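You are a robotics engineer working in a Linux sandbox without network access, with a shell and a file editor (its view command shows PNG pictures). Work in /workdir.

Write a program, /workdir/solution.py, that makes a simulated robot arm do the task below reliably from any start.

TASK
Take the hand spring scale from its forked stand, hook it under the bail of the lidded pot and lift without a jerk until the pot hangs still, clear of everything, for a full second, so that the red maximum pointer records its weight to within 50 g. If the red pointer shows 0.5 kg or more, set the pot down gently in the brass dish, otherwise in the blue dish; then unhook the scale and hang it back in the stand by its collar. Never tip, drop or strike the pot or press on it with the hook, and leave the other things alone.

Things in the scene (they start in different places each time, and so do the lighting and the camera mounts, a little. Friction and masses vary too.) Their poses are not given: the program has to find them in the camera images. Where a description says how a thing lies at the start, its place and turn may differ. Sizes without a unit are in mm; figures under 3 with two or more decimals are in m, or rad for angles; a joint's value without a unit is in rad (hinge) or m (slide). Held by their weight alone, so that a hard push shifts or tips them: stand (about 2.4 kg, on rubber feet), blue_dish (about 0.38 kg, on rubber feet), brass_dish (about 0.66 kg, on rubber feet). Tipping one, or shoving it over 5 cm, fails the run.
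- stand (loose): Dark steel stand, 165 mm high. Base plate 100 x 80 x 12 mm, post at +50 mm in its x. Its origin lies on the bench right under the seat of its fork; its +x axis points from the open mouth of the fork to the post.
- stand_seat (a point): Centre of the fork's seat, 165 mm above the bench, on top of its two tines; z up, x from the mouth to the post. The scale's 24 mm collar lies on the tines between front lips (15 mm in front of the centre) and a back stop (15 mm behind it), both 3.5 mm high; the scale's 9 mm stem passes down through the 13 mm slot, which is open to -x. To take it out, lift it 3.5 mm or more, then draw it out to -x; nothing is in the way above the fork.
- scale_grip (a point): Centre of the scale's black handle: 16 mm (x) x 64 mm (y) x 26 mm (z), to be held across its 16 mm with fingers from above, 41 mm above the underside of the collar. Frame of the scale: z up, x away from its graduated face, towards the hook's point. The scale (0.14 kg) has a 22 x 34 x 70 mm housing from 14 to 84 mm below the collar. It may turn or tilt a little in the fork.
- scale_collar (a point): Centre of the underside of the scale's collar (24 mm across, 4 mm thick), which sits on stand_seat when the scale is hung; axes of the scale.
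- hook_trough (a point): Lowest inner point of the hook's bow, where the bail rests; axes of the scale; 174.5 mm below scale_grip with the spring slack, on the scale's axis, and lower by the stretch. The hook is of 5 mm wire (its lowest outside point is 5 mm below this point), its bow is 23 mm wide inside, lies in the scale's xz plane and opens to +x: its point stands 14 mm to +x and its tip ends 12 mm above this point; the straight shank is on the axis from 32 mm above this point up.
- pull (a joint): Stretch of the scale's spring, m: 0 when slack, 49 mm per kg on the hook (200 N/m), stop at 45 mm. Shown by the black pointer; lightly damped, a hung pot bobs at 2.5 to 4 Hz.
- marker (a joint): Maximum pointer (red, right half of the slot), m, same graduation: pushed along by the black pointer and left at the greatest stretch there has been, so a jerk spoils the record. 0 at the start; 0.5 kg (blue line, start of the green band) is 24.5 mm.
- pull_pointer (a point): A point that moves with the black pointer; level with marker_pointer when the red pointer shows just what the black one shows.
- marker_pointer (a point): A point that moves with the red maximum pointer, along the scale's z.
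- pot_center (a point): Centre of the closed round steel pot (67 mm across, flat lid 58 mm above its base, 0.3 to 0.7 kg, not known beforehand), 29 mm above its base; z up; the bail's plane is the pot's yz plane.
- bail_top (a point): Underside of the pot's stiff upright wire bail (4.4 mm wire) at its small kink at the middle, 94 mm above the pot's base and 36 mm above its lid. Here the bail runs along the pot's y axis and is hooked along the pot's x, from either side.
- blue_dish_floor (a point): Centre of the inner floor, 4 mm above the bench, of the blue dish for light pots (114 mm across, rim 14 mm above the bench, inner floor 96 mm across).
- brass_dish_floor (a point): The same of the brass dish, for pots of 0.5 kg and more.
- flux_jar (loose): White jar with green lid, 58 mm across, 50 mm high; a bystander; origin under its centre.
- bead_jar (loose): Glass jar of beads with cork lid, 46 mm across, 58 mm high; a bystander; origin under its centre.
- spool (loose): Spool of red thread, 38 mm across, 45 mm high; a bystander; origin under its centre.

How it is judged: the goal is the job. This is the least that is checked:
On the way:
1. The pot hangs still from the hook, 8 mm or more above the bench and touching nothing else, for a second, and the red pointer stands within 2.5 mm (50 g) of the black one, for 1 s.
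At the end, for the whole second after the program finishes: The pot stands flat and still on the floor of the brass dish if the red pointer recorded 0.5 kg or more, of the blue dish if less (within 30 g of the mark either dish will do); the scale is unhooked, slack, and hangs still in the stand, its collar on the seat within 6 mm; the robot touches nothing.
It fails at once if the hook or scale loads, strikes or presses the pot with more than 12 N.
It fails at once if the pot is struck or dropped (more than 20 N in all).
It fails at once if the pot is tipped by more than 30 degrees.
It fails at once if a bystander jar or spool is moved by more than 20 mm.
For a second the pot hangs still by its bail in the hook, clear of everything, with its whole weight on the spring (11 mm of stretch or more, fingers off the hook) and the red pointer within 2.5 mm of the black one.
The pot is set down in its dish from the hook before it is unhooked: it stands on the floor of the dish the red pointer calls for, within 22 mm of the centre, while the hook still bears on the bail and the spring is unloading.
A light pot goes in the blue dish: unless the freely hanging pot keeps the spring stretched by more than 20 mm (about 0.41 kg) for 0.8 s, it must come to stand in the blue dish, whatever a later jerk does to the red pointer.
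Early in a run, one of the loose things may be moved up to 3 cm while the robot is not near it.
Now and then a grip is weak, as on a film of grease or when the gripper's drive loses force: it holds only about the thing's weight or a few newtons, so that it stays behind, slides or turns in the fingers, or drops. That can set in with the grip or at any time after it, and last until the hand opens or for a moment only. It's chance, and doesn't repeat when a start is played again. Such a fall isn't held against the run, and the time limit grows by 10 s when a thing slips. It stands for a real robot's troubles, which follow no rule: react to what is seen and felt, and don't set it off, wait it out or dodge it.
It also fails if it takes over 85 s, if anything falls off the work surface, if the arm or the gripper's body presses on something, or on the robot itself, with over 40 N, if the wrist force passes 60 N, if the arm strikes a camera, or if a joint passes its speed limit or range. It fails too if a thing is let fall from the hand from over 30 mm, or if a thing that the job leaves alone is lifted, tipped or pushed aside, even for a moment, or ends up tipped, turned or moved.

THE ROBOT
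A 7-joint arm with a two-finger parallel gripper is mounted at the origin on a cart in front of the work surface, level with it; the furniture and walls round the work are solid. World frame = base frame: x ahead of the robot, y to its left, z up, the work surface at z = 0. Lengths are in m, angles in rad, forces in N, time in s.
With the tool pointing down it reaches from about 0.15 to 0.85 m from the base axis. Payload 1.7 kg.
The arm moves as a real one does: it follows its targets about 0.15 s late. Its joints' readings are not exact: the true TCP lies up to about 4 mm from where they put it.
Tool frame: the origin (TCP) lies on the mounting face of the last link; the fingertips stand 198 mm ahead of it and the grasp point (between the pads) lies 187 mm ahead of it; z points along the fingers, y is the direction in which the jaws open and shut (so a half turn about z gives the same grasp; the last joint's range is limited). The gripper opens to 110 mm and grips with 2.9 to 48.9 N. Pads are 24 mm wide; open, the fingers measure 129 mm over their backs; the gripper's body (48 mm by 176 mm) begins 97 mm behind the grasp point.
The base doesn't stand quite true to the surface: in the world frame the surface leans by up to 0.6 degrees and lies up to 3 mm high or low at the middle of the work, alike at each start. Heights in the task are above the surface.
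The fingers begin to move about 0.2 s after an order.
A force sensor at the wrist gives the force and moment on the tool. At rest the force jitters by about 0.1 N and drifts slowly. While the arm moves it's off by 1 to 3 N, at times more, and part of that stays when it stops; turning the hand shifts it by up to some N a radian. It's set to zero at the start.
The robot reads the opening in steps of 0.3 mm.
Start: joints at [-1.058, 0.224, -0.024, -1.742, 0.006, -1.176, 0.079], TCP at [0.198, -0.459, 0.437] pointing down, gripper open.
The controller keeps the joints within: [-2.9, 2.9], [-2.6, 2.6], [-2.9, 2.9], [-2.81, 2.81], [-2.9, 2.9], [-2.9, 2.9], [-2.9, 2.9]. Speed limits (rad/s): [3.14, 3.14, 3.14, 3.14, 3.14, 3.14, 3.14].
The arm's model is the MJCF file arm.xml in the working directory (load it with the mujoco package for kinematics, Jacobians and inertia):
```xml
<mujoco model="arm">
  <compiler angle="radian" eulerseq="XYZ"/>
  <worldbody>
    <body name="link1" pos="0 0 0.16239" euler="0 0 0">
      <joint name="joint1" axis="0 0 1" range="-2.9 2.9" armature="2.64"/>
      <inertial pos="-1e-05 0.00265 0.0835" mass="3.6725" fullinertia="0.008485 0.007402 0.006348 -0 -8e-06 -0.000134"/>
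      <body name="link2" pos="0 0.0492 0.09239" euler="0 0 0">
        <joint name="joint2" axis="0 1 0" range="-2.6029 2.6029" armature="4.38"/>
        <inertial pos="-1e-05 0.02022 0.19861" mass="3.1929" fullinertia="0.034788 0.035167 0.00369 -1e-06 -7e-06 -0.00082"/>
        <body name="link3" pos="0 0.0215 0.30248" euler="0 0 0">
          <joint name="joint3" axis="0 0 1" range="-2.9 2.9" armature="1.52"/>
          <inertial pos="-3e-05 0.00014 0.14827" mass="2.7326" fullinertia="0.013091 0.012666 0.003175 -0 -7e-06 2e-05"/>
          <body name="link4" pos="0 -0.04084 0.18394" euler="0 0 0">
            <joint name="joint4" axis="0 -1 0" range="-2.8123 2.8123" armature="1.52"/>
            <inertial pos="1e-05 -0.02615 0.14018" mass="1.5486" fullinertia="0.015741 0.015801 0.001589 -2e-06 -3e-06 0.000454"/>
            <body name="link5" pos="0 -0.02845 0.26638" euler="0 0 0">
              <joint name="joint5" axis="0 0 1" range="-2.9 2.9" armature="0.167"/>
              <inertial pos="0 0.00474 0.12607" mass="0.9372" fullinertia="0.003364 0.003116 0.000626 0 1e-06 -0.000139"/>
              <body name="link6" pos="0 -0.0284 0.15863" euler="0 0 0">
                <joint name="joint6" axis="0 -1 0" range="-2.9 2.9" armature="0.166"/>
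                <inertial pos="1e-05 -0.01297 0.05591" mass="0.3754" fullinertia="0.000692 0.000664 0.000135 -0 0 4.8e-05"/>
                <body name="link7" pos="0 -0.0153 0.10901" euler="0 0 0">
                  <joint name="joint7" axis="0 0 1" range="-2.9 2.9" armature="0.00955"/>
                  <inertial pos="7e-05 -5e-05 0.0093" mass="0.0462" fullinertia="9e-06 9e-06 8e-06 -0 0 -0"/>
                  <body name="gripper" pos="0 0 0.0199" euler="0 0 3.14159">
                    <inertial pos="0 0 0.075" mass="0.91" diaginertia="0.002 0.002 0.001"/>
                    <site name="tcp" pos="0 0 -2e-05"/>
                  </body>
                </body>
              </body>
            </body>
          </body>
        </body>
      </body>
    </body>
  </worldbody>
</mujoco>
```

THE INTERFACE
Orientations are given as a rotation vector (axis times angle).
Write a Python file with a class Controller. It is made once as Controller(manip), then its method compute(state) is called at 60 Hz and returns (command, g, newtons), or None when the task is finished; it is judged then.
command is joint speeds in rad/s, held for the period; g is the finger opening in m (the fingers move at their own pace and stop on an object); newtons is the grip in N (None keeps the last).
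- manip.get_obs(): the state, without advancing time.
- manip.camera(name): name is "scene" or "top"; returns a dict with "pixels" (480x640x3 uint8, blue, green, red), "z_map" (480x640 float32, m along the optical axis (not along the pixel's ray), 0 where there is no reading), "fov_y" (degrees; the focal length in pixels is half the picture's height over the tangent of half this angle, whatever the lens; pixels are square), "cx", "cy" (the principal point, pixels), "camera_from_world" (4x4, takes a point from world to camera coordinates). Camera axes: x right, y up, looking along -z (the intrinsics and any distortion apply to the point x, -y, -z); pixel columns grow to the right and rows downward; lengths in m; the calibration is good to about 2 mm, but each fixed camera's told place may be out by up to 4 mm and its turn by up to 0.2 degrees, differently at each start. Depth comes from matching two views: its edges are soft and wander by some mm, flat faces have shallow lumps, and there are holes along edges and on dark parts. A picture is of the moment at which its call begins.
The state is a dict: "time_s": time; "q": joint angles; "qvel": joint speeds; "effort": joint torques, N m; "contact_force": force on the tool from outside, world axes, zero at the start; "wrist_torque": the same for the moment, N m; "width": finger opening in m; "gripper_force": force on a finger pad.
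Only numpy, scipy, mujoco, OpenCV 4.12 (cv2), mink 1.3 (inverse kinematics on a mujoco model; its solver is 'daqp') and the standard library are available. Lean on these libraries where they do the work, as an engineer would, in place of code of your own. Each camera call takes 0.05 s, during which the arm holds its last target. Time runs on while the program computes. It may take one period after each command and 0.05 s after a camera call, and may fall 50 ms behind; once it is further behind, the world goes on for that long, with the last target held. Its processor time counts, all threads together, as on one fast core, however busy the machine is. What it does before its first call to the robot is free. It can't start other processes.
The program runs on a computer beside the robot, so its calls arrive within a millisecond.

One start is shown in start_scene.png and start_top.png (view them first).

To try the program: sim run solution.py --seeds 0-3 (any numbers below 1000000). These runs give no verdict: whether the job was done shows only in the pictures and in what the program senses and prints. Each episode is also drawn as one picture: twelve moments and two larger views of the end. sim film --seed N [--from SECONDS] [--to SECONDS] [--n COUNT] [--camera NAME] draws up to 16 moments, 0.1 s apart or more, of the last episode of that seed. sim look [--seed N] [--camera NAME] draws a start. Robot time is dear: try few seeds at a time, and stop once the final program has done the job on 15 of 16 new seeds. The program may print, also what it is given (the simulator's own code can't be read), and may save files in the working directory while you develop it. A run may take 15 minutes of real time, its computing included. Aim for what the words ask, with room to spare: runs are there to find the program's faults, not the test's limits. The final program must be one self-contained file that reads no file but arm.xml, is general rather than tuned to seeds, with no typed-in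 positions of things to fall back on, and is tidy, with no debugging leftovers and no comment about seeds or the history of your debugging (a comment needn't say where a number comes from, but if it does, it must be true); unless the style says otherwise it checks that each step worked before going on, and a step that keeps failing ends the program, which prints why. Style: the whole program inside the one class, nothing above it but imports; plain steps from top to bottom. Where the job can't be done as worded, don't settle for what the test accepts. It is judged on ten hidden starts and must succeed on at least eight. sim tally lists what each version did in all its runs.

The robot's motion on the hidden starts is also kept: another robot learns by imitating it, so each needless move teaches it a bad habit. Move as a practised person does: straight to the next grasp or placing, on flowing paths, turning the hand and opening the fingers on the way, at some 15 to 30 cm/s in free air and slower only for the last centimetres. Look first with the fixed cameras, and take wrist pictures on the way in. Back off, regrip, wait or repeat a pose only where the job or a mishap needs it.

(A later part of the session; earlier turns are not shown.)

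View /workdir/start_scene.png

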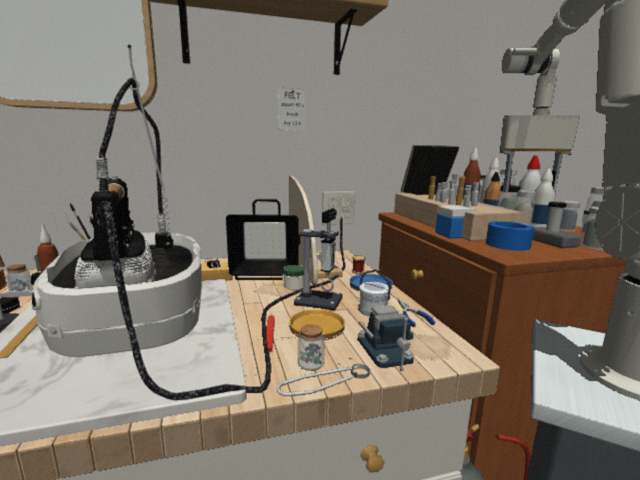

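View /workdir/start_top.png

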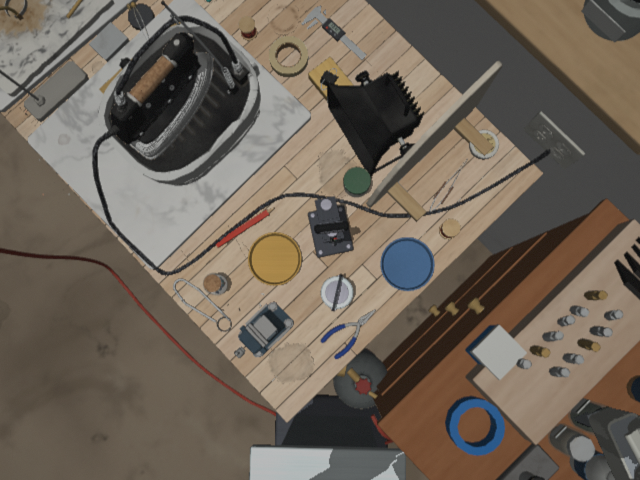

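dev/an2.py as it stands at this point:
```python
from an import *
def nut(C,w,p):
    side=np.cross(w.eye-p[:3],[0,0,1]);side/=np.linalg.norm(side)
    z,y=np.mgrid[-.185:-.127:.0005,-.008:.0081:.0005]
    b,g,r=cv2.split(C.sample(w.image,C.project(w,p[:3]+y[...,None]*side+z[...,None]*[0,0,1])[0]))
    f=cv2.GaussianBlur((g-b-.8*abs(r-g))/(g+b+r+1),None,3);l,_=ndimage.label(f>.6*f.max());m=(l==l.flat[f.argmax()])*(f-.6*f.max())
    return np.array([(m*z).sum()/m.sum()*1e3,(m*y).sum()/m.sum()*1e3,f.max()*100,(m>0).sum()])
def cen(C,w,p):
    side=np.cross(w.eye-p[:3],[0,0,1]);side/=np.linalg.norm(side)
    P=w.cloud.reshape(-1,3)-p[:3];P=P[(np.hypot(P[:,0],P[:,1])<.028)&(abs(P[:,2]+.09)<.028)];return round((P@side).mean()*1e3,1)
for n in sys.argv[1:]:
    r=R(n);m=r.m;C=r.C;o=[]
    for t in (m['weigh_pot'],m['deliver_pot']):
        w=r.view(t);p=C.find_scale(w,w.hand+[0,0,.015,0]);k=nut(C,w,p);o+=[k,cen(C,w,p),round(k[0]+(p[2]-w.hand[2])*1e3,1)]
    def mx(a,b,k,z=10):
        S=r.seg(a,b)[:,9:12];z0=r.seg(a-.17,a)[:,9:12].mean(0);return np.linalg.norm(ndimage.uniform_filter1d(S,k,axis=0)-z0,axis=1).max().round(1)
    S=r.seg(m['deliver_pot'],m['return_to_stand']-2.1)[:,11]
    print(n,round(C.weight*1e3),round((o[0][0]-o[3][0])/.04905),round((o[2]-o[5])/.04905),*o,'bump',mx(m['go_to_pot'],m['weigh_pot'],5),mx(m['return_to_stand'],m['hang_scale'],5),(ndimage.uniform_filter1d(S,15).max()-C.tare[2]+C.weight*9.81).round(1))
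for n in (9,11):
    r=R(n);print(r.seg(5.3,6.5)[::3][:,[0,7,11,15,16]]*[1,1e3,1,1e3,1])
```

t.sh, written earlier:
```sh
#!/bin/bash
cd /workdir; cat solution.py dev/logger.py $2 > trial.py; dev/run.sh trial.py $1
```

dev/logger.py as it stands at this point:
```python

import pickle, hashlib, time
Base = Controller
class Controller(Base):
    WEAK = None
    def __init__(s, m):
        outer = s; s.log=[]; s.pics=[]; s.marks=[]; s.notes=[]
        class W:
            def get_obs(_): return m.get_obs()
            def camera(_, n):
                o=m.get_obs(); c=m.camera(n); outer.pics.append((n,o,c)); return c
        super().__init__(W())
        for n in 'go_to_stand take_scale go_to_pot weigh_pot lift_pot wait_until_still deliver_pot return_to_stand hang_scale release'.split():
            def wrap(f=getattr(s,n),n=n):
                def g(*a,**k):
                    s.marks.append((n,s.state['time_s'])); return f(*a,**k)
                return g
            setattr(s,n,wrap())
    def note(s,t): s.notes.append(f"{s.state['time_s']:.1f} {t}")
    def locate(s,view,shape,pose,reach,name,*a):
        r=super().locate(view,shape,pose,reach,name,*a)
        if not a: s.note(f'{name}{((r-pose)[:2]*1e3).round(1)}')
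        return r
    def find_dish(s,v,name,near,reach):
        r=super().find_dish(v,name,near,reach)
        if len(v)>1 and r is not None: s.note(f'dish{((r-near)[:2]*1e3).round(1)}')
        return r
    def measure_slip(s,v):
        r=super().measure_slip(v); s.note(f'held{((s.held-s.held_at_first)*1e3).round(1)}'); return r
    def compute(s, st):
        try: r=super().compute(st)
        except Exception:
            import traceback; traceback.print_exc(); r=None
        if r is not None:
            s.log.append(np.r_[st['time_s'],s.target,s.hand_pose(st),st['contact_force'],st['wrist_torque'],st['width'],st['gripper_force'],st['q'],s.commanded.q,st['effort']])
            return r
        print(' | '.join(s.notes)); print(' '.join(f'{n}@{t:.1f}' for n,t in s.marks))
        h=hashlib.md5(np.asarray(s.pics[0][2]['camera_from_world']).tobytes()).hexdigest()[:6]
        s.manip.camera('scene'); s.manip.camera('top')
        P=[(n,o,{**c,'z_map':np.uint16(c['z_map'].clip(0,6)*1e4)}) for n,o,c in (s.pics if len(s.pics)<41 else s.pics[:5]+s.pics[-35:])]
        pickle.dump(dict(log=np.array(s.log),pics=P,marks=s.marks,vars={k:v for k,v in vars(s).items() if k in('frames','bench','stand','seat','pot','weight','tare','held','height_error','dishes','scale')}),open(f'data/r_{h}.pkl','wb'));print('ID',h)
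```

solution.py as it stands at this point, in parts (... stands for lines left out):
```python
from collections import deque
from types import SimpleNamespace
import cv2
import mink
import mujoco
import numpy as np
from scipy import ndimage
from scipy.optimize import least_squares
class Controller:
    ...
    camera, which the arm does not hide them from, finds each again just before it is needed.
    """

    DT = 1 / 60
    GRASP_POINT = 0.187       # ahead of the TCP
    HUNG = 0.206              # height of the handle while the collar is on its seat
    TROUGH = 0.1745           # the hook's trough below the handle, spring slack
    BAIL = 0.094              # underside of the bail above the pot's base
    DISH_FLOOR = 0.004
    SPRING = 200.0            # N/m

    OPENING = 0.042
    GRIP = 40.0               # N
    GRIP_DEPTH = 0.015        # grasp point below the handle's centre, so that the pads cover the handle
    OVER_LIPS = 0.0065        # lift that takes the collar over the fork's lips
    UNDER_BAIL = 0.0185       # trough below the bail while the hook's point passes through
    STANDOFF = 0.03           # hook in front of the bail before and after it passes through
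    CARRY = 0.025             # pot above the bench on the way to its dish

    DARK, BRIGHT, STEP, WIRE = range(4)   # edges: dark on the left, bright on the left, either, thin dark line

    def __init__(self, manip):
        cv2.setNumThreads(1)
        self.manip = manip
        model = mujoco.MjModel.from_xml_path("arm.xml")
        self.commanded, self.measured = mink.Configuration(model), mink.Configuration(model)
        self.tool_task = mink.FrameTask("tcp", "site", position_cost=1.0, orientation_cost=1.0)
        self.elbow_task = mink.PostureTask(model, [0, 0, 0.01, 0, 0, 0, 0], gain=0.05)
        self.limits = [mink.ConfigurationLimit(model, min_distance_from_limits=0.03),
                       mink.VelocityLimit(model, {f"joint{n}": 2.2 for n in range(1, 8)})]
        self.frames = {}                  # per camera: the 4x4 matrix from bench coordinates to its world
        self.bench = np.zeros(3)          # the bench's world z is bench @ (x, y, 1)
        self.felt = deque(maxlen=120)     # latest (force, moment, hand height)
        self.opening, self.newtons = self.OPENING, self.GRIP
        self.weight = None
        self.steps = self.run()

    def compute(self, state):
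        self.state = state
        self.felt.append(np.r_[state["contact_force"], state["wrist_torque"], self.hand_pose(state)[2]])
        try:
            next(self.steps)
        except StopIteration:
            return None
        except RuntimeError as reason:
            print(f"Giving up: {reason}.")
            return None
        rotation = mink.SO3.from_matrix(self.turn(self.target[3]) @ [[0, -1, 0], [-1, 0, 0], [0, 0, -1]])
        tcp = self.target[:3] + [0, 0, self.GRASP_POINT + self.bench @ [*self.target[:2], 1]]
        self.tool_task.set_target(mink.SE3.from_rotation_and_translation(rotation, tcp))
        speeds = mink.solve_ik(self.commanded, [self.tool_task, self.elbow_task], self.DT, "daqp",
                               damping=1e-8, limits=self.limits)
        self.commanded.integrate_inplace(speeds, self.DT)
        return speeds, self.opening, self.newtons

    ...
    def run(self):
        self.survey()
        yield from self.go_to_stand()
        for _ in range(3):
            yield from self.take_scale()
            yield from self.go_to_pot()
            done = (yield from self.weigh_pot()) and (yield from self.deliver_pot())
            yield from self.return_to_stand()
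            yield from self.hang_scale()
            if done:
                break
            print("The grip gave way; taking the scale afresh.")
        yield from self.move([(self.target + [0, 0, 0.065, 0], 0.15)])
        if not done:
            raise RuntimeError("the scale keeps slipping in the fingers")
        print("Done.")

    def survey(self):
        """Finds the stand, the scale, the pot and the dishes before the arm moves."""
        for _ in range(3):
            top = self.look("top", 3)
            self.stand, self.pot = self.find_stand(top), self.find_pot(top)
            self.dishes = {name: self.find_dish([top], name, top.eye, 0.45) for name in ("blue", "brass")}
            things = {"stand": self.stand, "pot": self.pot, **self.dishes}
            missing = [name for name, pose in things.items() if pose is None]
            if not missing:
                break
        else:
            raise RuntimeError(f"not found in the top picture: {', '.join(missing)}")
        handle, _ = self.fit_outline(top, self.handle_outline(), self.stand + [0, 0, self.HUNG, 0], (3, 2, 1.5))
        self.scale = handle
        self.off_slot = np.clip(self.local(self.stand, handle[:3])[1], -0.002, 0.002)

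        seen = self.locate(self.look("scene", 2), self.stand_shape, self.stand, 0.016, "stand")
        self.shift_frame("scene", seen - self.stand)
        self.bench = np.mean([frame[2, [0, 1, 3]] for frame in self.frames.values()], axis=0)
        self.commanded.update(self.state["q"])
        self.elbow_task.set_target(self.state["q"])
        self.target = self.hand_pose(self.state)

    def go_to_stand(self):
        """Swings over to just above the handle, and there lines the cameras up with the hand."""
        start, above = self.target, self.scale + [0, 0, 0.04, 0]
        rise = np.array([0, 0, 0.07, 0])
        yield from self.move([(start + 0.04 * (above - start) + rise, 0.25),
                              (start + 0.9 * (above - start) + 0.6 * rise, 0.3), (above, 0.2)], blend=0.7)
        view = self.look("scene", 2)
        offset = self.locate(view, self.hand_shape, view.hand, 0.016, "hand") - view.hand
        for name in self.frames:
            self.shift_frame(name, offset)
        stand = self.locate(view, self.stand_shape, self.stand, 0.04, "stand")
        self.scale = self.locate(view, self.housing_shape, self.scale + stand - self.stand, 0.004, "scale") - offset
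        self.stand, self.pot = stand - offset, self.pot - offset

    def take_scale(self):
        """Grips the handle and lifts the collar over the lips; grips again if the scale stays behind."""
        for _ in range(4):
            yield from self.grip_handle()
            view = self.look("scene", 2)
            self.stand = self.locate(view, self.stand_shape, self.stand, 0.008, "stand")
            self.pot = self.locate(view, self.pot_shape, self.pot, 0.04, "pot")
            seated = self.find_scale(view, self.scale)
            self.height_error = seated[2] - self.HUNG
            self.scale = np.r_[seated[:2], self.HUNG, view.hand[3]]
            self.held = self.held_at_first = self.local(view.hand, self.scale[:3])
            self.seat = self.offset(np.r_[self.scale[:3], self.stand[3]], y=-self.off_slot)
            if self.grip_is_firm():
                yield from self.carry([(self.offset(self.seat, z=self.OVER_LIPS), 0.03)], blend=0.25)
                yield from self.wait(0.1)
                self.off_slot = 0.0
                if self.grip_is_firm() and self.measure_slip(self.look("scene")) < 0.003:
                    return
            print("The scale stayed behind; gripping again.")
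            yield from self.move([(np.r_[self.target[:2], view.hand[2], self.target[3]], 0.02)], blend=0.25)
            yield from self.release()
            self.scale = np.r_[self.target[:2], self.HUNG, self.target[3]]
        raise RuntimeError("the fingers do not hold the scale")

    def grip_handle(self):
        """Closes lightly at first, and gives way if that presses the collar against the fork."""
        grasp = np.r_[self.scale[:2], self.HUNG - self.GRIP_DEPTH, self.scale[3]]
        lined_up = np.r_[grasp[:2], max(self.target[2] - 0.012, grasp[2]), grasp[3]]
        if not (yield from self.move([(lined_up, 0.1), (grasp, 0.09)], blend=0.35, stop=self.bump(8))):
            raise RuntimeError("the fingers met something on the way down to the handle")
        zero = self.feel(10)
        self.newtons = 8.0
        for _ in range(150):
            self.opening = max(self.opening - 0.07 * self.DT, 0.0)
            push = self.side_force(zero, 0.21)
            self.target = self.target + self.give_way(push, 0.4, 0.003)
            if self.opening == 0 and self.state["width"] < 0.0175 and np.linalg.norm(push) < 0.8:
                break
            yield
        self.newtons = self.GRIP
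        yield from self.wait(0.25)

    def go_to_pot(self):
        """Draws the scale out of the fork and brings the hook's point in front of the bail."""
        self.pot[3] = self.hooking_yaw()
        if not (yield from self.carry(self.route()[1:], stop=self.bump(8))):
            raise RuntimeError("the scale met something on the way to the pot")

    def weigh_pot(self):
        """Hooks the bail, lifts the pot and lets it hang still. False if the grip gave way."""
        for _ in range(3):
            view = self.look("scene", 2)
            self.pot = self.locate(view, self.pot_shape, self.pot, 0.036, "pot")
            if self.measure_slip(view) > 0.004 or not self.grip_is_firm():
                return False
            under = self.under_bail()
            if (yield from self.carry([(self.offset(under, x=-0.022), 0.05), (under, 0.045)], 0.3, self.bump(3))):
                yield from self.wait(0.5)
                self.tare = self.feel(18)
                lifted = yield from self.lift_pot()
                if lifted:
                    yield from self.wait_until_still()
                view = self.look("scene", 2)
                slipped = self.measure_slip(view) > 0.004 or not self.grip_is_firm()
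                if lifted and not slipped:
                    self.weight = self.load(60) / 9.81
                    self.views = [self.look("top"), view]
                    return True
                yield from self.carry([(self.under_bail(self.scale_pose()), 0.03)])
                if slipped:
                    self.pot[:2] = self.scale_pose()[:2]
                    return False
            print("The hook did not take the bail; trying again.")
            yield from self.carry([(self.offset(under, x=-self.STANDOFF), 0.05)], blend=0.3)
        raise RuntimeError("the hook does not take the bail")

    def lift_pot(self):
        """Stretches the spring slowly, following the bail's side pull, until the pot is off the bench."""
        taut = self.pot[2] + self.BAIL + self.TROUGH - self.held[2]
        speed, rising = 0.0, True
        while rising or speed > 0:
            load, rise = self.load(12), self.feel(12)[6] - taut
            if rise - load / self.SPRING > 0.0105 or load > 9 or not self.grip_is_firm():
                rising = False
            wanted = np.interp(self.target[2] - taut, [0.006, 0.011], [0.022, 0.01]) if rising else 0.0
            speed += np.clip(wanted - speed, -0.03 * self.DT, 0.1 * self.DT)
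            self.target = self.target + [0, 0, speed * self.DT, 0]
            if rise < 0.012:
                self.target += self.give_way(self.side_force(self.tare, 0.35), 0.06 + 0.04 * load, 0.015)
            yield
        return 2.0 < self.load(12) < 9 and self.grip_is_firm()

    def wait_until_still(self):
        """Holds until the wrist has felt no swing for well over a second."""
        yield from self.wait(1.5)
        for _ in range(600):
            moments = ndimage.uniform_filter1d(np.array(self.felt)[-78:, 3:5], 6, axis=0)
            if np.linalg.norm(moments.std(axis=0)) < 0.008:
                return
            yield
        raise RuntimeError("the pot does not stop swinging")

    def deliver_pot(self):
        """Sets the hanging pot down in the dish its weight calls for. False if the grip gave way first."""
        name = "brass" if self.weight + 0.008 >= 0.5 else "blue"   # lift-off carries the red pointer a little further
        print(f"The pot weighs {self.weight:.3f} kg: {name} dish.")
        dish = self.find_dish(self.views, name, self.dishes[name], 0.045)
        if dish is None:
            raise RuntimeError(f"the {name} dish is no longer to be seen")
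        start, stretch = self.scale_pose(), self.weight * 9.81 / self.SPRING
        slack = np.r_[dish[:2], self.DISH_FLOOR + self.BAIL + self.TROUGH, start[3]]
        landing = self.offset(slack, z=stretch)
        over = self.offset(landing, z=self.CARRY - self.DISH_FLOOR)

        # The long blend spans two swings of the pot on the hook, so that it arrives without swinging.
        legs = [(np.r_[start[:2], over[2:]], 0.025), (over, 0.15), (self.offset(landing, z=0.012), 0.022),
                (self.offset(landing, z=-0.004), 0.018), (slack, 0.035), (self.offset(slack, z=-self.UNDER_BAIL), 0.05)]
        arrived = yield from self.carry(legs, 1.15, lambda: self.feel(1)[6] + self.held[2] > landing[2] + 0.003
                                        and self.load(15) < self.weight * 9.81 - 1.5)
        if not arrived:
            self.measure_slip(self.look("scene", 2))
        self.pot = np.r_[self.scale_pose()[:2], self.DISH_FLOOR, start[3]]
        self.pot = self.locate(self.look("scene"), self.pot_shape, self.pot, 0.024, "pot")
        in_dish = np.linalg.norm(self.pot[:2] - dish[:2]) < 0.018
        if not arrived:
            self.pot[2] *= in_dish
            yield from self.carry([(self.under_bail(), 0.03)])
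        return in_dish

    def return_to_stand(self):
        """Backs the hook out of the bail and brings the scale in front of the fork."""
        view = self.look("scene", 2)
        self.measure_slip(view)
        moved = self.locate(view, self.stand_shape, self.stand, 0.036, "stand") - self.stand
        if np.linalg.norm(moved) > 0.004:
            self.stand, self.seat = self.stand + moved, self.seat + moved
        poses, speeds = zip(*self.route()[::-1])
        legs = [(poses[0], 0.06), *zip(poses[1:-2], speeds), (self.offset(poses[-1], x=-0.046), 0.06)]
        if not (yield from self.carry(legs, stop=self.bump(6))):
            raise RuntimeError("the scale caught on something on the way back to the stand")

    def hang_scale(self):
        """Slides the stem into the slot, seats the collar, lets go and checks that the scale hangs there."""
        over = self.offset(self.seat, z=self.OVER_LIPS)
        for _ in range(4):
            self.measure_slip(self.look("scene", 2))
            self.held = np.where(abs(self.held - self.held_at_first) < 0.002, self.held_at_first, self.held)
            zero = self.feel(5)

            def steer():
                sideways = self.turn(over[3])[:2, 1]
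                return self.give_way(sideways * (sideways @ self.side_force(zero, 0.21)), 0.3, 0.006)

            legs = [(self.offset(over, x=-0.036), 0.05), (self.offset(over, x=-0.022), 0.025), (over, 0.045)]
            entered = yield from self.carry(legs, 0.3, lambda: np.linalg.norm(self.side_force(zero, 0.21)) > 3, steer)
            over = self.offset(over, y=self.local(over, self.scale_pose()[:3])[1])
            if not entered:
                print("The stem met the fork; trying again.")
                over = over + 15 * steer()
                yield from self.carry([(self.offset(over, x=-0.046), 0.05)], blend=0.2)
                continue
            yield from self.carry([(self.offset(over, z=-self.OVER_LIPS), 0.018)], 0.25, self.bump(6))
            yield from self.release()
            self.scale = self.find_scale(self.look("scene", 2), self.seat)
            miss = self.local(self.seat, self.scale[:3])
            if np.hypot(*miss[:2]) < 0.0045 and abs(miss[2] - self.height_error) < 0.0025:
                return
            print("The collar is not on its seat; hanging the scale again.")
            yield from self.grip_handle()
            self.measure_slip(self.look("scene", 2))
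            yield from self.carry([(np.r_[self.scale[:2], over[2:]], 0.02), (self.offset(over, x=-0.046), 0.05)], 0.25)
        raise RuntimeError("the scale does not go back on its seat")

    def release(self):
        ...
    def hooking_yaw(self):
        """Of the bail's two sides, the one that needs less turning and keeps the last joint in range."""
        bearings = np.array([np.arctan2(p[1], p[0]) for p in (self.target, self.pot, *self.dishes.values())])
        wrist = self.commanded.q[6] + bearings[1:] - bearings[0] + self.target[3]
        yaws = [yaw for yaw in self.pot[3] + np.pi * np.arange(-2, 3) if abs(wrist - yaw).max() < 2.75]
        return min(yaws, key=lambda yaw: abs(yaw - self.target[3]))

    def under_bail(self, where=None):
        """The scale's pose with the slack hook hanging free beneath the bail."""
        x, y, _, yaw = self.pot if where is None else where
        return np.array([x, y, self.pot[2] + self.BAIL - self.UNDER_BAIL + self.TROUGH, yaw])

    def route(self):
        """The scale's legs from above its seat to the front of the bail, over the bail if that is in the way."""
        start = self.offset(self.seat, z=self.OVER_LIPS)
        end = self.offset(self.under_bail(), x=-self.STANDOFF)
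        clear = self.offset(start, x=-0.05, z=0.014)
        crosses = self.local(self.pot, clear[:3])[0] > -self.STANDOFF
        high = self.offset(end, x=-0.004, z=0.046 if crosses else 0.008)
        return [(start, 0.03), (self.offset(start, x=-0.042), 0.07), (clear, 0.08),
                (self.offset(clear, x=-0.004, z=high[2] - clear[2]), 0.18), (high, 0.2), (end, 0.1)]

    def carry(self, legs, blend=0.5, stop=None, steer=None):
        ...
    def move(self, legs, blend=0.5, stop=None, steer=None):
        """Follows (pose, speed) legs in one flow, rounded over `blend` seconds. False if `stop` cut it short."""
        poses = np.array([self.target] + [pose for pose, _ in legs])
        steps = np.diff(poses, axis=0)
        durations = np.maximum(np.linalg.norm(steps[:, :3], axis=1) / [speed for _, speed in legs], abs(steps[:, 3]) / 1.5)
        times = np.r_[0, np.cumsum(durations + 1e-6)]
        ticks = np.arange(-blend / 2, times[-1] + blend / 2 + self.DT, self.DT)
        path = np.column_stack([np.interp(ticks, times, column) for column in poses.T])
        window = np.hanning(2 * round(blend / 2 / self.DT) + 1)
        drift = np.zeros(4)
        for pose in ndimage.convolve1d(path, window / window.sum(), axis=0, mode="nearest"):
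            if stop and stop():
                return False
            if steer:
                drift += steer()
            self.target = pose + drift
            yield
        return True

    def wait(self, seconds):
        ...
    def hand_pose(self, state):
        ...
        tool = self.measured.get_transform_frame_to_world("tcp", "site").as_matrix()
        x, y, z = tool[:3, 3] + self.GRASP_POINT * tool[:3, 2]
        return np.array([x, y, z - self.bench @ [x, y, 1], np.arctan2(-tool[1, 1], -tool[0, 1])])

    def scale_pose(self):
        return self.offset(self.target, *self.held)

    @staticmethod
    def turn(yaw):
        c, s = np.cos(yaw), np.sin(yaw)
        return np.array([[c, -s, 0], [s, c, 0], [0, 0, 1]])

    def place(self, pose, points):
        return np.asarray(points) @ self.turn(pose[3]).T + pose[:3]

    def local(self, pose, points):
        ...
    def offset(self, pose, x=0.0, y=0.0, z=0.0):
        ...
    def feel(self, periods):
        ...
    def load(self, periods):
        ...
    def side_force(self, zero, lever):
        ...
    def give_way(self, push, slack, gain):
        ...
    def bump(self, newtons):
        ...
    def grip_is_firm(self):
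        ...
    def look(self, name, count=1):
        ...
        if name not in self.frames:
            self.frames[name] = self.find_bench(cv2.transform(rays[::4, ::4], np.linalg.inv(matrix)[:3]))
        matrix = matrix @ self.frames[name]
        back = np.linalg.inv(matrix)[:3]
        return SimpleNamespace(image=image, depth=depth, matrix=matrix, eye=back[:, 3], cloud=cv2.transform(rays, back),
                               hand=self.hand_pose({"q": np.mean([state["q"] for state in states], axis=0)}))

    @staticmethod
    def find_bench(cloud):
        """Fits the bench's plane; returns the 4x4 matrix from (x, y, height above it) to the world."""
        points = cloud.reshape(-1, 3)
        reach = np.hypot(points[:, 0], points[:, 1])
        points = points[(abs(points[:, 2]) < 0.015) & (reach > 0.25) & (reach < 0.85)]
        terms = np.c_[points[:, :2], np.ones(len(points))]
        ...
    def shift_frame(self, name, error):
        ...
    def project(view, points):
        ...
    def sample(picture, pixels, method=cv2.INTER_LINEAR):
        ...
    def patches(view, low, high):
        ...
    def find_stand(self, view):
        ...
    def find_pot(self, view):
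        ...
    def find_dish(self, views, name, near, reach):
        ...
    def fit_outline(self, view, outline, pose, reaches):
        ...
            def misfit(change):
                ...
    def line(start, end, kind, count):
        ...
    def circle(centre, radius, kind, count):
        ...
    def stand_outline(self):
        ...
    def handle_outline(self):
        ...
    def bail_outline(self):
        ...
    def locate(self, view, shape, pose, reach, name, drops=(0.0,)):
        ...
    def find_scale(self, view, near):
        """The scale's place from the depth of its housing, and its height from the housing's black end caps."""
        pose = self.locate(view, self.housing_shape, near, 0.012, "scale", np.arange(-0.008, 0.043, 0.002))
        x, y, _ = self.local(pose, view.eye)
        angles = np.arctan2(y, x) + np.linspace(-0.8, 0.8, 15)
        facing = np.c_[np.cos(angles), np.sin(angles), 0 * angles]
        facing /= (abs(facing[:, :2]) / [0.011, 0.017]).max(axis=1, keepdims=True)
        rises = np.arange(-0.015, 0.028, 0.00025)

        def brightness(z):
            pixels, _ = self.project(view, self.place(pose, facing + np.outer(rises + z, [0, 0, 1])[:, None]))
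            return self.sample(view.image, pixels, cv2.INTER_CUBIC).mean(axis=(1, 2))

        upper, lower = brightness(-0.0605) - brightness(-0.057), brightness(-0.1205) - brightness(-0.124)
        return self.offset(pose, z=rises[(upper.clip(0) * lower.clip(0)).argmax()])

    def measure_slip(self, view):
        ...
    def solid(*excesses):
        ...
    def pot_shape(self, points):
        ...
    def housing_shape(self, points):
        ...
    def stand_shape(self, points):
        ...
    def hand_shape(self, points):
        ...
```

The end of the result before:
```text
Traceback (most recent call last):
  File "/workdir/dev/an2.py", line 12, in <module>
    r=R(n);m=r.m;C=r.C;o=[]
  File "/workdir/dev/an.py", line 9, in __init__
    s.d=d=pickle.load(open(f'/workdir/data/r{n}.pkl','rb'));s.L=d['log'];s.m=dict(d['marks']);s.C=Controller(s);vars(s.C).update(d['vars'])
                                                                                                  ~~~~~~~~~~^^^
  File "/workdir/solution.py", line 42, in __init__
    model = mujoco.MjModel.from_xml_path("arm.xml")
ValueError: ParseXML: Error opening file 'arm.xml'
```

```bash
cd /workdir; python3 dev/an2.py 3 4 5 6 7 8 9 10 11
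```

```text
3 674 685 685 [-136.71    0.4     6.78  145.  ] -0.8 -123.5 [-170.32   -0.09    6.55  126.  ] -0.6 -157.1 bump 2.1 2.3 0.8
4 673 684 677 [-136.85    1.06    6.23  153.  ] -0.6 -123.4 [-170.39    0.63    6.18  131.  ] -0.4 -156.6 bump 2.5 2.6 0.7
5 412 403 398 [-136.86    2.12    8.    160.  ] -0.3 -124.1 [-156.61    0.84    8.06  159.  ] -0.4 -143.6 bump 2.8 3.4 0.5
6 338 330 330 [-137.19    1.7     6.18  131.  ] 1.9 -123.9 [-153.39    2.48    6.38  155.  ] 1.0 -140.1 bump 2.2 2.8 0.1
7 383 356 353 [-137.13   -0.73    7.26  211.  ] -1.8 -123.6 [-154.6     0.07    7.62  144.  ] -1.7 -140.9 bump 2.8 2.9 0.8
8 392 353 349 [-137.69    1.31    5.61  148.  ] 0.7 -123.4 [-155.      1.8     5.46  147.  ] 0.7 -140.5 bump 2.3 2.3 0.9
9 608 -335 -340 [-183.53    4.84   13.67  153.  ] -0.4 -172.8 [-167.11   -0.05    7.84  115.  ] -0.3 -156.1 bump 2.8 2.2 0.8
10 657 628 638 [-137.25    1.24    5.53  145.  ] 0.4 -123.5 [-168.03    2.23    5.71  119.  ] 0.8 -154.8 bump 2.8 1.8 0.9
11 408 377 377 [-136.72    6.31    7.03   91.  ] 4.9 -124.0 [-155.21    5.93    7.9   123.  ] 4.2 -142.5 bump 2.0 2.8 0.8
[[  5.3  191.11  -0.04  22.68   0.  ]
 [  5.35 191.14   0.48  19.04   0.26]
 [  5.4  191.13   0.45  15.68  23.33]
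 [  5.45 191.14   0.21  15.4   39.98]
 [  5.5  191.13   0.21  15.4   39.98]
 [  5.55 191.1    0.3   15.4   39.98]
 [  5.6  191.13   0.25  15.4   39.98]
 [  5.75 191.12   0.42  15.4   39.98]
 [  5.8  191.04  -0.19  15.68  12.48]
 [  5.85 191.06   0.06  15.96   9.53]
 [  5.9  191.06   0.    15.96   9.22]
 [  5.95 191.05   0.24  15.96   9.19]
 [  6.   191.04   0.07  15.96   9.18]
 [  6.05 191.14  -1.35  15.96   9.18]
 [  6.1  191.7   -1.47  15.96   9.18]
 [  6.15 192.67  -1.45  15.96   9.18]
 [  6.2  193.76  -2.08  15.96   9.18]
 [  6.25 194.74  -1.8   15.68  40.  ]
 [  6.3  195.51  -1.6   15.68  40.  ]
 [  6.4  196.43  -1.99  15.68  40.  ]
 [  6.45 196.73  -1.83  15.68  40.  ]]
[[  5.31 191.16   0.23  23.8    0.  ]
 [  5.36 191.18   0.31  20.16   0.17]
 [  5.41 191.17   0.72  16.8    0.23]
 [  5.46 191.16   0.75  15.68  39.97]
 [  5.51 191.15   0.82  15.68  39.97]
 [  5.56 191.15   0.88  15.68  39.97]
 [  5.61 191.15  -0.44  15.68  40.  ]
 [  5.66 191.09   0.21  15.96   7.13]
 [  5.81 191.1    0.42  15.96   3.68]
 [  5.86 191.08   0.42  15.96   3.67]
 [  5.91 191.09   0.38  15.96   3.67]
 [  5.96 191.09   0.42  15.96   3.67]
 [  6.01 191.09   0.47  15.96   3.67]
 [  6.06 191.07   0.45  15.96   3.67]
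 [  6.11 191.1    0.55  15.96   3.67]
 [  6.16 191.09   0.31  15.96   3.67]
 [  6.21 191.09   0.4   15.96   3.67]
 [  6.26 191.08   0.22  16.52   0.  ]
 [  6.31 191.08   0.33  21.28   0.  ]
 [  6.36 191.07   0.36  28.28   0.  ]
 [  6.41 191.09   0.46  35.84   0.  ]
 [  6.46 191.09   0.34  39.76   0.  ]]
```

```bash
cd /workdir; python3 - <<'E'
s=open('solution.py').read()
def rep(a,b):
    global s
    assert s.count(a)==1,(s.count(a),a); s=s.replace(a,b)
def between(a,b,new):
    global s
    i=s.index(a);j=s.index(b,i);s=s[:i]+new+s[j:]
rep("    BAIL = 0.094 ","    NUT = 0.137               # the brass nut on the hook's shank below the handle, spring slack\n    BAIL = 0.094 ")
rep("    GRIP = 40.0               # N\n","    GRIP = 40.0               # N\n    HARDEST_GRIP = 48.9\n")
rep("        self.weight = None\n","")
rep("        return speeds, self.opening, self.newtons\n","""        giving_way = self.newtons == self.GRIP and self.opening == 0 and not self.grip_is_firm()
        return speeds, self.opening, self.HARDEST_GRIP if giving_way else self.newtons
""")
rep("""            yield from self.go_to_pot()
            done = (yield from self.weigh_pot())""","""            done = (yield from self.go_to_pot()) and (yield from self.weigh_pot())""")
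rep("""        handle, _ = self.fit_outline(top, self.handle_outline(), self.stand + [0, 0, self.HUNG, 0], (3, 2, 1.5))
        self.scale = handle
        self.off_slot = np.clip(self.local(self.stand, handle[:3])""","""        self.scale, _ = self.fit_outline(top, self.handle_outline(), self.stand + [0, 0, self.HUNG, 0], (3, 2, 1.5))
        self.off_slot = np.clip(self.local(self.stand, self.scale[:3])""")
rep("""self.locate(view, self.housing_shape, self.scale + stand - self.stand, 0.004, "scale") - offset""","self.find_scale(view, self.scale + stand - self.stand) - offset")
rep("""self.measure_slip(self.look("scene")) < 0.003""","""self.measure_slip(self.look("scene")) < 0.0015""")
rep("The scale stayed behind; gripping again.","The grip is weak; gripping again.")
rep("""        self.newtons = self.GRIP
        yield from self.wait(0.25)""","""        self.newtons = self.GRIP
        yield from self.wait(0.1)""")
between("    def go_to_pot","    def lift_pot",'''    def go_to_pot(self):
        """Draws the scale out of the fork and brings the hook in front of the bail. False if the grip gave way."""
        self.pot[3] = self.hooking_yaw()
        bumped = self.bump(8)
        arrived = yield from self.carry(self.route(), stop=lambda: bumped() or not self.grip_is_firm())
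        self.legs_out = self.legs_done
        if not arrived and self.grip_is_firm():
            raise RuntimeError("the scale met something on the way to the pot")
        return arrived

    def weigh_pot(self):
        """Hooks the bail, lifts the pot and lets it hang still. False if the grip gave way."""
        for _ in range(3):
            view = self.look("scene", 2)
            self.follow_stand(view)
            self.pot = self.locate(view, self.pot_shape, self.pot, 0.036, "pot")
            if self.has_slipped(view):
                return False
            under = self.under_bail()
            if (yield from self.carry([(self.offset(under, x=-0.022), 0.05), (under, 0.045)], 0.3, self.bump(4))):
                yield from self.wait(0.35)
                self.tare = self.feel(12)
                hanging = (yield from self.lift_pot()) and (yield from self.wait_until_still())
                view = self.look("scene", 2)
                slipped = self.has_slipped(view)
                if hanging and not slipped:
                    self.stretch = self.read_stretch(view)
                    self.views = [self.look("top"), view]
                    return True
                self.pot[:2] = self.scale_pose()[:2]
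                yield from self.carry([(self.under_bail(), 0.035)])
                if slipped:
                    return False
            print("The pot did not come up on the hook; trying again.")
            yield from self.carry([(self.offset(under, x=-self.STANDOFF), 0.05)], blend=0.3)
        raise RuntimeError("the hook does not take the bail")

''')
rep("return 2.0 < self.load(12) < 9 and self.grip_is_firm()","return 2 < load < 9 and rise - load / self.SPRING > 0.0105")
between("    def wait_until_still","    def hang_scale",'''    def wait_until_still(self):
        """Holds until the wrist has felt no swing for well over a second. False if the grip gave way."""
        for period in range(720):
            moments = ndimage.uniform_filter1d(np.array(self.felt)[-78:, 3:5], 6, axis=0)
            if not self.grip_is_firm():
                return False
            if period >= 90 and np.linalg.norm(moments.std(axis=0)) < 0.008:
                return True
            yield
        raise RuntimeError("the pot does not stop swinging")

    def deliver_pot(self):
        """Sets the hanging pot down in the dish its weight calls for. False if it came down anywhere else."""
        weight = self.stretch * self.SPRING
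        recorded = self.stretch + 0.0005   # the bob at lift-off carries the red pointer a little further
        name = "brass" if recorded * self.SPRING >= 0.5 * 9.81 else "blue"
        print(f"The pot weighs {weight / 9.81:.3f} kg: {name} dish.")
        dish = self.find_dish(self.views, name, self.dishes[name], 0.05)
        if dish is None:
            raise RuntimeError(f"the {name} dish is no longer to be seen")
        start = self.scale_pose()
        slack = np.r_[dish[:2], self.DISH_FLOOR + self.BAIL + self.TROUGH, start[3]]
        landing = self.offset(slack, z=self.stretch)
        over = self.offset(landing, z=self.CARRY - self.DISH_FLOOR)

        def mishap():
            aloft = self.feel(1)[6] + self.held[2] > landing[2]
            return self.load(15) < weight - 1.8 if aloft else self.load(5) < -3.5

        # The long blend spans about two swings of the pot on the hook, which keeps its swing small.
        legs = [(np.r_[start[:2], over[2:]], 0.025), (over, 0.15), (self.offset(landing, z=0.012), 0.022),
                (self.offset(landing, z=-0.004), 0.018), (slack, 0.035), (self.offset(slack, z=-self.UNDER_BAIL), 0.05)]
        arrived = yield from self.carry(legs, 1.15, mishap)
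        if not arrived:
            yield from self.wait(0.3)
        view = self.look("scene", 2)
        self.measure_slip(view)
        below = np.r_[self.scale_pose()[:2], 0, start[3]]
        self.pot = self.locate(view, self.pot_shape, below, 0.024, "pot")
        in_dish = np.linalg.norm(self.pot[:2] - dish[:2]) < 0.018
        self.pot[2] = self.DISH_FLOOR if in_dish else 0
        if abs(self.scale_pose()[2] - self.under_bail()[2]) > 0.003:
            yield from self.carry([(self.under_bail(), 0.035)])
        return arrived and in_dish

    def return_to_stand(self):
        """Retraces as much of the route as was covered: out of the bail and to the front of the fork."""
        if self.legs_out == 0:
            return
        poses, speeds = map(list, zip(*self.route()))
        if self.legs_out < len(poses):
            self.measure_slip(self.look("scene"))
        poses[0] = self.offset(self.seat, x=-self.MOUTH, z=self.OVER_LIPS)
        legs = list(zip(poses, speeds[1:] + [0.06]))[:self.legs_out]
        if not (yield from self.carry(legs[::-1], stop=self.bump(7))):
            raise RuntimeError("the scale caught on something on the way back to the stand")

''')
rep("""            legs = [(self.offset(over, x=-0.036), 0.05), (self.offset(over, x=-0.022), 0.025), (over, 0.045)]
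""","""            here = min(self.local(over, self.scale_pose()[:3])[0], 0)
            legs = [(self.offset(over, x), speed) for x, speed in ((-0.036, 0.05), (-0.022, 0.025), (0, 0.045)) if x >= here]
""")
s=s.replace("x=-0.046","x=-self.MOUTH")
rep("    UNDER_BAIL =","    MOUTH = 0.046             # this far in front of its seat the scale is clear of the fork\n    UNDER_BAIL =")
between("    def under_bail","    def route",'''    def under_bail(self):
        """The scale's pose with the slack hook hanging free beneath the bail."""
        return self.offset(self.pot, z=self.BAIL - self.UNDER_BAIL + self.TROUGH)

''')
rep("return [(start, 0.03), (self.offset(start, x=-0.042), 0.07), (clear, 0.08),","return [(self.offset(start, x=-0.043), 0.07), (clear, 0.07),")
rep("""        for pose in ndimage.convolve1d(path, window / window.sum(), axis=0, mode="nearest"):
""","""        for tick, pose in zip(ticks, ndimage.convolve1d(path, window / window.sum(), axis=0, mode="nearest")):
            self.legs_done = np.searchsorted(times[1:], tick)
""")
rep("""        x, y, _ = self.local(pose, view.eye)
        angles = np.arctan2(y, x) + np.linspace(-0.8, 0.8, 15)
""","""        x, y, _ = self.local(pose, view.eye)

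        # A single flat face leaves the fit free to slide across the line of sight, so centre it on the points.
        across = np.array([-y, x, 0]) / np.hypot(x, y)
        points = self.local(pose, view.cloud[abs(view.cloud[..., 2] - pose[2] + 0.09) < 0.022])
        pose = self.offset(pose, *across * np.mean(points[np.hypot(points[:, 0], points[:, 1]) < 0.028] @ across))

        angles = np.arctan2(y, x) + np.linspace(-0.8, 0.8, 15)
""")
rep("""    @staticmethod
    def solid(""",'''    def has_slipped(self, view):
        return self.measure_slip(view) > 0.005 or not self.grip_is_firm()

    def follow_stand(self, view):
        """Shifts the seat along with the stand if that has been moved since the scale left it."""
        moved = self.locate(view, self.stand_shape, self.stand, 0.036, "stand") - self.stand
        if np.linalg.norm(moved) > 0.006:
            self.stand, self.seat = self.stand + moved, self.seat + moved

    def read_stretch(self, view):
        """The spring's stretch: roughly from the load at the wrist, then finely from the brass nut on the hook."""
        felt, scale = self.load(60) / self.SPRING, self.place(view.hand, self.held)
        across = np.cross(view.eye - scale, [0, 0, 1])
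        stretch, side = np.mgrid[felt - 0.009:felt + 0.009:0.0005, -0.008:0.0081:0.0005]
        points = scale + side[..., None] * across / np.linalg.norm(across) - (self.NUT + stretch[..., None]) * [0, 0, 1]
        blue, green, red = cv2.split(self.sample(view.image, self.project(view, points)[0]))
        yellow = cv2.GaussianBlur((green - blue - 0.8 * abs(red - green)) / (blue + green + red + 1), None, 3)
        if yellow.max() < 0.03:
            return felt
        return np.average(stretch, weights=(yellow - 0.6 * yellow.max()).clip(0))

    @staticmethod
    def solid(''')
open('solution.py','w').write(s)
l=open('dev/logger.py').read()
l=l.replace("    def compute(s, st):","""    def read_stretch(s,v):
        r=super().read_stretch(v); s.note(f'felt {s.load(60)/9.81:.3f}'); return r
    def compute(s, st):""").replace("        h=hashlib","""        L=np.array(s.log);w=L[(L[:,15]<.0163)&(L[:,16]<20)&(abs(L[:,16]-8)>.2)]
        if len(w)>3: print('WEAK',w[0,0],w[-1,0],len(w),w[::max(len(w)//8,1),16].round(1))
        h=hashlib""")
open('dev/logger.py','w').write(l)
E
dev/t.sh 11-18
```

```text
seed 11: ran (30.29 s, 0.09 s of it while the program computed)
  peaks (forces smoothed over 0.04 s; joint_speed as a share of its limit): {'wrist_N': 5.25, 'joint_speed': 0.57}
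  printed:
    The pot weighs 0.396 kg: blue dish.
    Done.
    0.0 stand[2.  2.7] | 3.8 hand[-5.5 -0.9] | 3.8 stand[-0.  -0.6] | 5.5 stand[-1.  -0.7] | 5.5 pot[  6.3 -21.5] | 6.2 held[-0.7 -0.1  0. ] | 10.0 stand[ 0.9 -0.6] | 10.0 pot[-0.5 -0.4] | 10.0 held[ 1.2 -1.5 -1. ] | 16.6 held[ 1.2 -1.1 -1. ] | 16.6 felt 0.370 | 16.6 dish[6. 0.] | 21.3 held[ 1.8 -3.2 -1.3] | 21.3 pot[ 1.  -0.5] | 25.1 held[ 0.7 -0.6 -0.5]
    go_to_stand@0.0 take_scale@3.8 go_to_pot@6.2 weigh_pot@10.0 lift_pot@11.4 wait_until_still@15.1 deliver_pot@16.6 return_to_stand@21.3 hang_scale@25.1 release@27.4
    ID 990e5c
seed 12: ran (31.9 s, 0.08 s of it while the program computed)
  peaks (forces smoothed over 0.04 s; joint_speed as a share of its limit): {'wrist_N': 8.2, 'joint_speed': 0.4}
  printed:
    The pot weighs 0.670 kg: brass dish.
    Done.
    0.0 stand[-2.1 -4.8] | 3.8 hand[0.6 4.4] | 3.8 stand[0.5 0.1] | 5.6 stand[0.  0.2] | 5.6 pot[-0.5 -0.3] | 6.3 held[-0.8  0.1  0.5] | 9.4 stand[-0.2 -1.3] | 9.4 pot[-0. -0.] | 9.4 held[-1.7 -0.9 -1.8] | 17.8 held[-0.6 -1.1 -1.3] | 17.8 felt 0.675 | 17.8 dish[ 0. -3.] | 23.1 held[-1.  -1.  -1.5] | 23.1 pot[-1.1 -0.7] | 26.7 held[ 0.1 -0.6 -0.3]
    go_to_stand@0.0 take_scale@3.8 go_to_pot@6.3 weigh_pot@9.4 lift_pot@10.8 wait_until_still@16.3 deliver_pot@17.8 return_to_stand@23.1 hang_scale@26.7 release@29.0
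    ID e13b9e
seed 13: ran (31.45 s, 0.08 s of it while the program computed)
  peaks (forces smoothed over 0.04 s; joint_speed as a share of its limit): {'wrist_N': 7.57, 'joint_speed': 0.49}
  printed:
    The pot weighs 0.598 kg: brass dish.
    Done.
    0.0 stand[-6.9 -1.7] | 3.9 hand[3.1 2. ] | 3.9 stand[ 0.1 -0.1] | 5.6 stand[-0.3  0.4] | 5.6 pot[ 0.5 -0.2] | 6.3 held[-0.2  0.1  0. ] | 9.1 stand[1.3 0.1] | 9.1 pot[-0.1  0.7] | 9.1 held[ 0.9 -0.4 -1.5] | 17.1 held[ 0.3 -0.7 -3.2] | 17.1 felt 0.637 | 17.1 dish[ 12. -24.] | 22.6 held[ 0.5 -2.  -3.7] | 22.6 pot[ 1.3 -0.1] | 26.2 held[-0.2 -1.5 -2.5]
    go_to_stand@0.0 take_scale@3.9 go_to_pot@6.3 weigh_pot@9.1 lift_pot@10.5 wait_until_still@15.6 deliver_pot@17.1 return_to_stand@22.6 hang_scale@26.2 release@28.6
    ID 4a6d80
seed 14: ran (30.21 s, 0.09 s of it while the program computed)
  peaks (forces smoothed over 0.04 s; joint_speed as a share of its limit): {'wrist_N': 8.04, 'joint_speed': 0.5}
  printed:
    The pot weighs 0.658 kg: brass dish.
    Done.
    0.0 stand[ 0.9 -5.3] | 3.8 hand[-0.6  7.3] | 3.8 stand[0.5 0.2] | 5.6 stand[0.3 0.2] | 5.6 pot[1.2 1. ] | 6.3 held[-0.1 -0.  -0.5] | 9.4 stand[ 1.8 -0.8] | 9.4 pot[0.1 0.6] | 9.4 held[ 0.2 -2.2 -1.3] | 17.7 held[-0.9  0.9 -1.5] | 17.7 felt 0.672 | 17.7 dish[  9. -21.] | 22.6 held[-0.6 -0.9 -1.3] | 22.6 pot[0.  0.6] | 25.0 held[ 0.4 -0.2 -0.8]
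    go_to_stand@0.0 take_scale@3.8 go_to_pot@6.3 weigh_pot@9.4 lift_pot@10.9 wait_until_still@16.2 deliver_pot@17.7 return_to_stand@22.6 hang_scale@25.0 release@27.3
    ID 622675
seed 15: ran (32.08 s, 0.05 s of it while the program computed)
  peaks (forces smoothed over 0.04 s; joint_speed as a share of its limit): {'wrist_N': 8.08, 'joint_speed': 0.53}
  printed:
    The pot weighs 0.661 kg: brass dish.
    Done.
    0.0 stand[-3.1 -6. ] | 3.9 hand[-1.3  1.9] | 3.9 stand[0.1 0. ] | 5.7 stand[-0.2 -0.1] | 5.7 pot[-13.6 -22.8] | 6.4 held[ 0.2  0.5 -0.2] | 10.3 stand[ 1.8 -1.2] | 10.3 pot[0.3 0. ] | 10.3 held[ 1.5 -4.9 -2. ] | 18.5 held[ 1.6 -4.6 -2. ] | 18.5 felt 0.672 | 18.5 dish[ 3. -3.] | 23.6 held[ 1.8 -5.1 -1. ] | 23.6 pot[0.4 1. ] | 26.8 held[-0.2 -1.3 -0.3]
    go_to_stand@0.0 take_scale@3.9 go_to_pot@6.4 weigh_pot@10.3 lift_pot@11.7 wait_until_still@17.0 deliver_pot@18.5 return_to_stand@23.6 hang_scale@26.8 release@29.2
    ID 8a423f
seed 16: ran (28.68 s, 0.05 s of it while the program computed)
  peaks (forces smoothed over 0.04 s; joint_speed as a share of its limit): {'wrist_N': 5.61, 'joint_speed': 0.52}
  printed:
    The pot weighs 0.418 kg: blue dish.
    Done.
    0.0 stand[3.4 2.3] | 3.8 hand[-2.5 -2.6] | 3.8 stand[-0.8 -0.1] | 5.5 stand[ 0.2 -0.3] | 5.5 pot[ 0.2 29.4] | 6.2 held[-0.1  0.8  0. ] | 9.4 stand[ 0.1 -0.7] | 9.4 pot[-0.1 -0. ] | 9.4 held[-0.3  0.1 -1.8] | 16.5 held[ 0.2 -0.7 -1.3] | 16.5 felt 0.427 | 16.5 dish[3. 6.] | 21.0 held[ 0.4 -0.6 -1. ] | 21.0 pot[-1.1  0. ] | 23.5 held[-0.4  1.  -0.3]
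    go_to_stand@0.0 take_scale@3.8 go_to_pot@6.2 weigh_pot@9.4 lift_pot@10.8 wait_until_still@15.0 deliver_pot@16.5 return_to_stand@21.0 hang_scale@23.5 release@25.8
    ID be47ef
seed 17: ran (29.58 s, 0.07 s of it while the program computed)
  peaks (forces smoothed over 0.04 s; joint_speed as a share of its limit): {'wrist_N': 6.34, 'joint_speed': 0.27}
  printed:
    The pot weighs 0.499 kg: brass dish.
    Done.
    0.0 stand[ 5.1 -0. ] | 3.8 hand[-1.9  3.2] | 3.8 stand[0.3 0.1] | 5.6 stand[0.5 0.2] | 5.6 pot[1.5 1.3] | 6.3 held[-0.5  0.4  0. ] | 8.9 stand[-1.4 -1.6] | 8.9 pot[-0.3  0.1] | 8.9 held[-0.9 -1.1 -0.5] | 16.4 held[-0.9 -0.5 -0.5] | 16.4 felt 0.533 | 16.4 dish[ 3. -3.] | 21.2 held[-1.2 -1.1 -0.5] | 21.2 pot[-1.   0.9] | 24.4 held[-0.9  0.2 -0.3]
    go_to_stand@0.0 take_scale@3.8 go_to_pot@6.3 weigh_pot@8.9 lift_pot@10.4 wait_until_still@14.9 deliver_pot@16.4 return_to_stand@21.2 hang_scale@24.4 release@26.7
    ID bf5c7f
seed 18: ran (33.61 s, 0.09 s of it while the program computed)
  peaks (forces smoothed over 0.04 s; joint_speed as a share of its limit): {'wrist_N': 14.74, 'joint_speed': 0.29}
  printed:
    The grip gave way; taking the scale afresh.
    The pot weighs 0.558 kg: brass dish.
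    Done.
    0.0 stand[-4.3 -6. ] | 3.8 hand[2. 5.] | 3.8 stand[-0.8  0. ] | 5.6 stand[0.7 0.2] | 5.6 pot[-1.1  0.6] | 6.3 held[-0.4  0.6  0. ] | 6.6 held[-0.9  0.4 -0.5] | 9.2 stand[0.8 0.3] | 9.2 pot[0.5 0.4] | 9.9 held[-0.5  0.4  0. ] | 12.9 stand[-1.1 -1.6] | 12.9 pot[-0.3 -0.5] | 12.9 held[-1.9 -1.6 -0.5] | 20.5 held[-1.9 -0.3 -0.7] | 20.5 felt 0.542 | 20.5 dish[15. -6.] | 25.6 held[-1.3 -0.3  0. ] | 25.6 pot[0.1 0.3] | 28.4 held[-0.3  0.4 -0.2]
    go_to_stand@0.0 take_scale@3.8 go_to_pot@6.3 return_to_stand@6.6 hang_scale@6.6 release@7.6 take_scale@8.0 go_to_pot@9.9 weigh_pot@12.9 lift_pot@14.3 wait_until_still@19.0 deliver_pot@20.5 return_to_stand@25.6 hang_scale@28.4 release@30.7
    ID 165162
seed 11 drawn, picture: /workdir/pics/film_30_11.png
seed 12 drawn, picture: /workdir/pics/film_30_12.png
seed 13 drawn, picture: /workdir/pics/film_30_13.png
seed 14 drawn, picture: /workdir/pics/film_30_14.png
seed 15 drawn, picture: /workdir/pics/film_30_15.png
seed 16 drawn, picture: /workdir/pics/film_30_16.png
seed 17 drawn, picture: /workdir/pics/film_30_17.png
seed 18 drawn, picture: /workdir/pics/film_30_18.png
8 run
```

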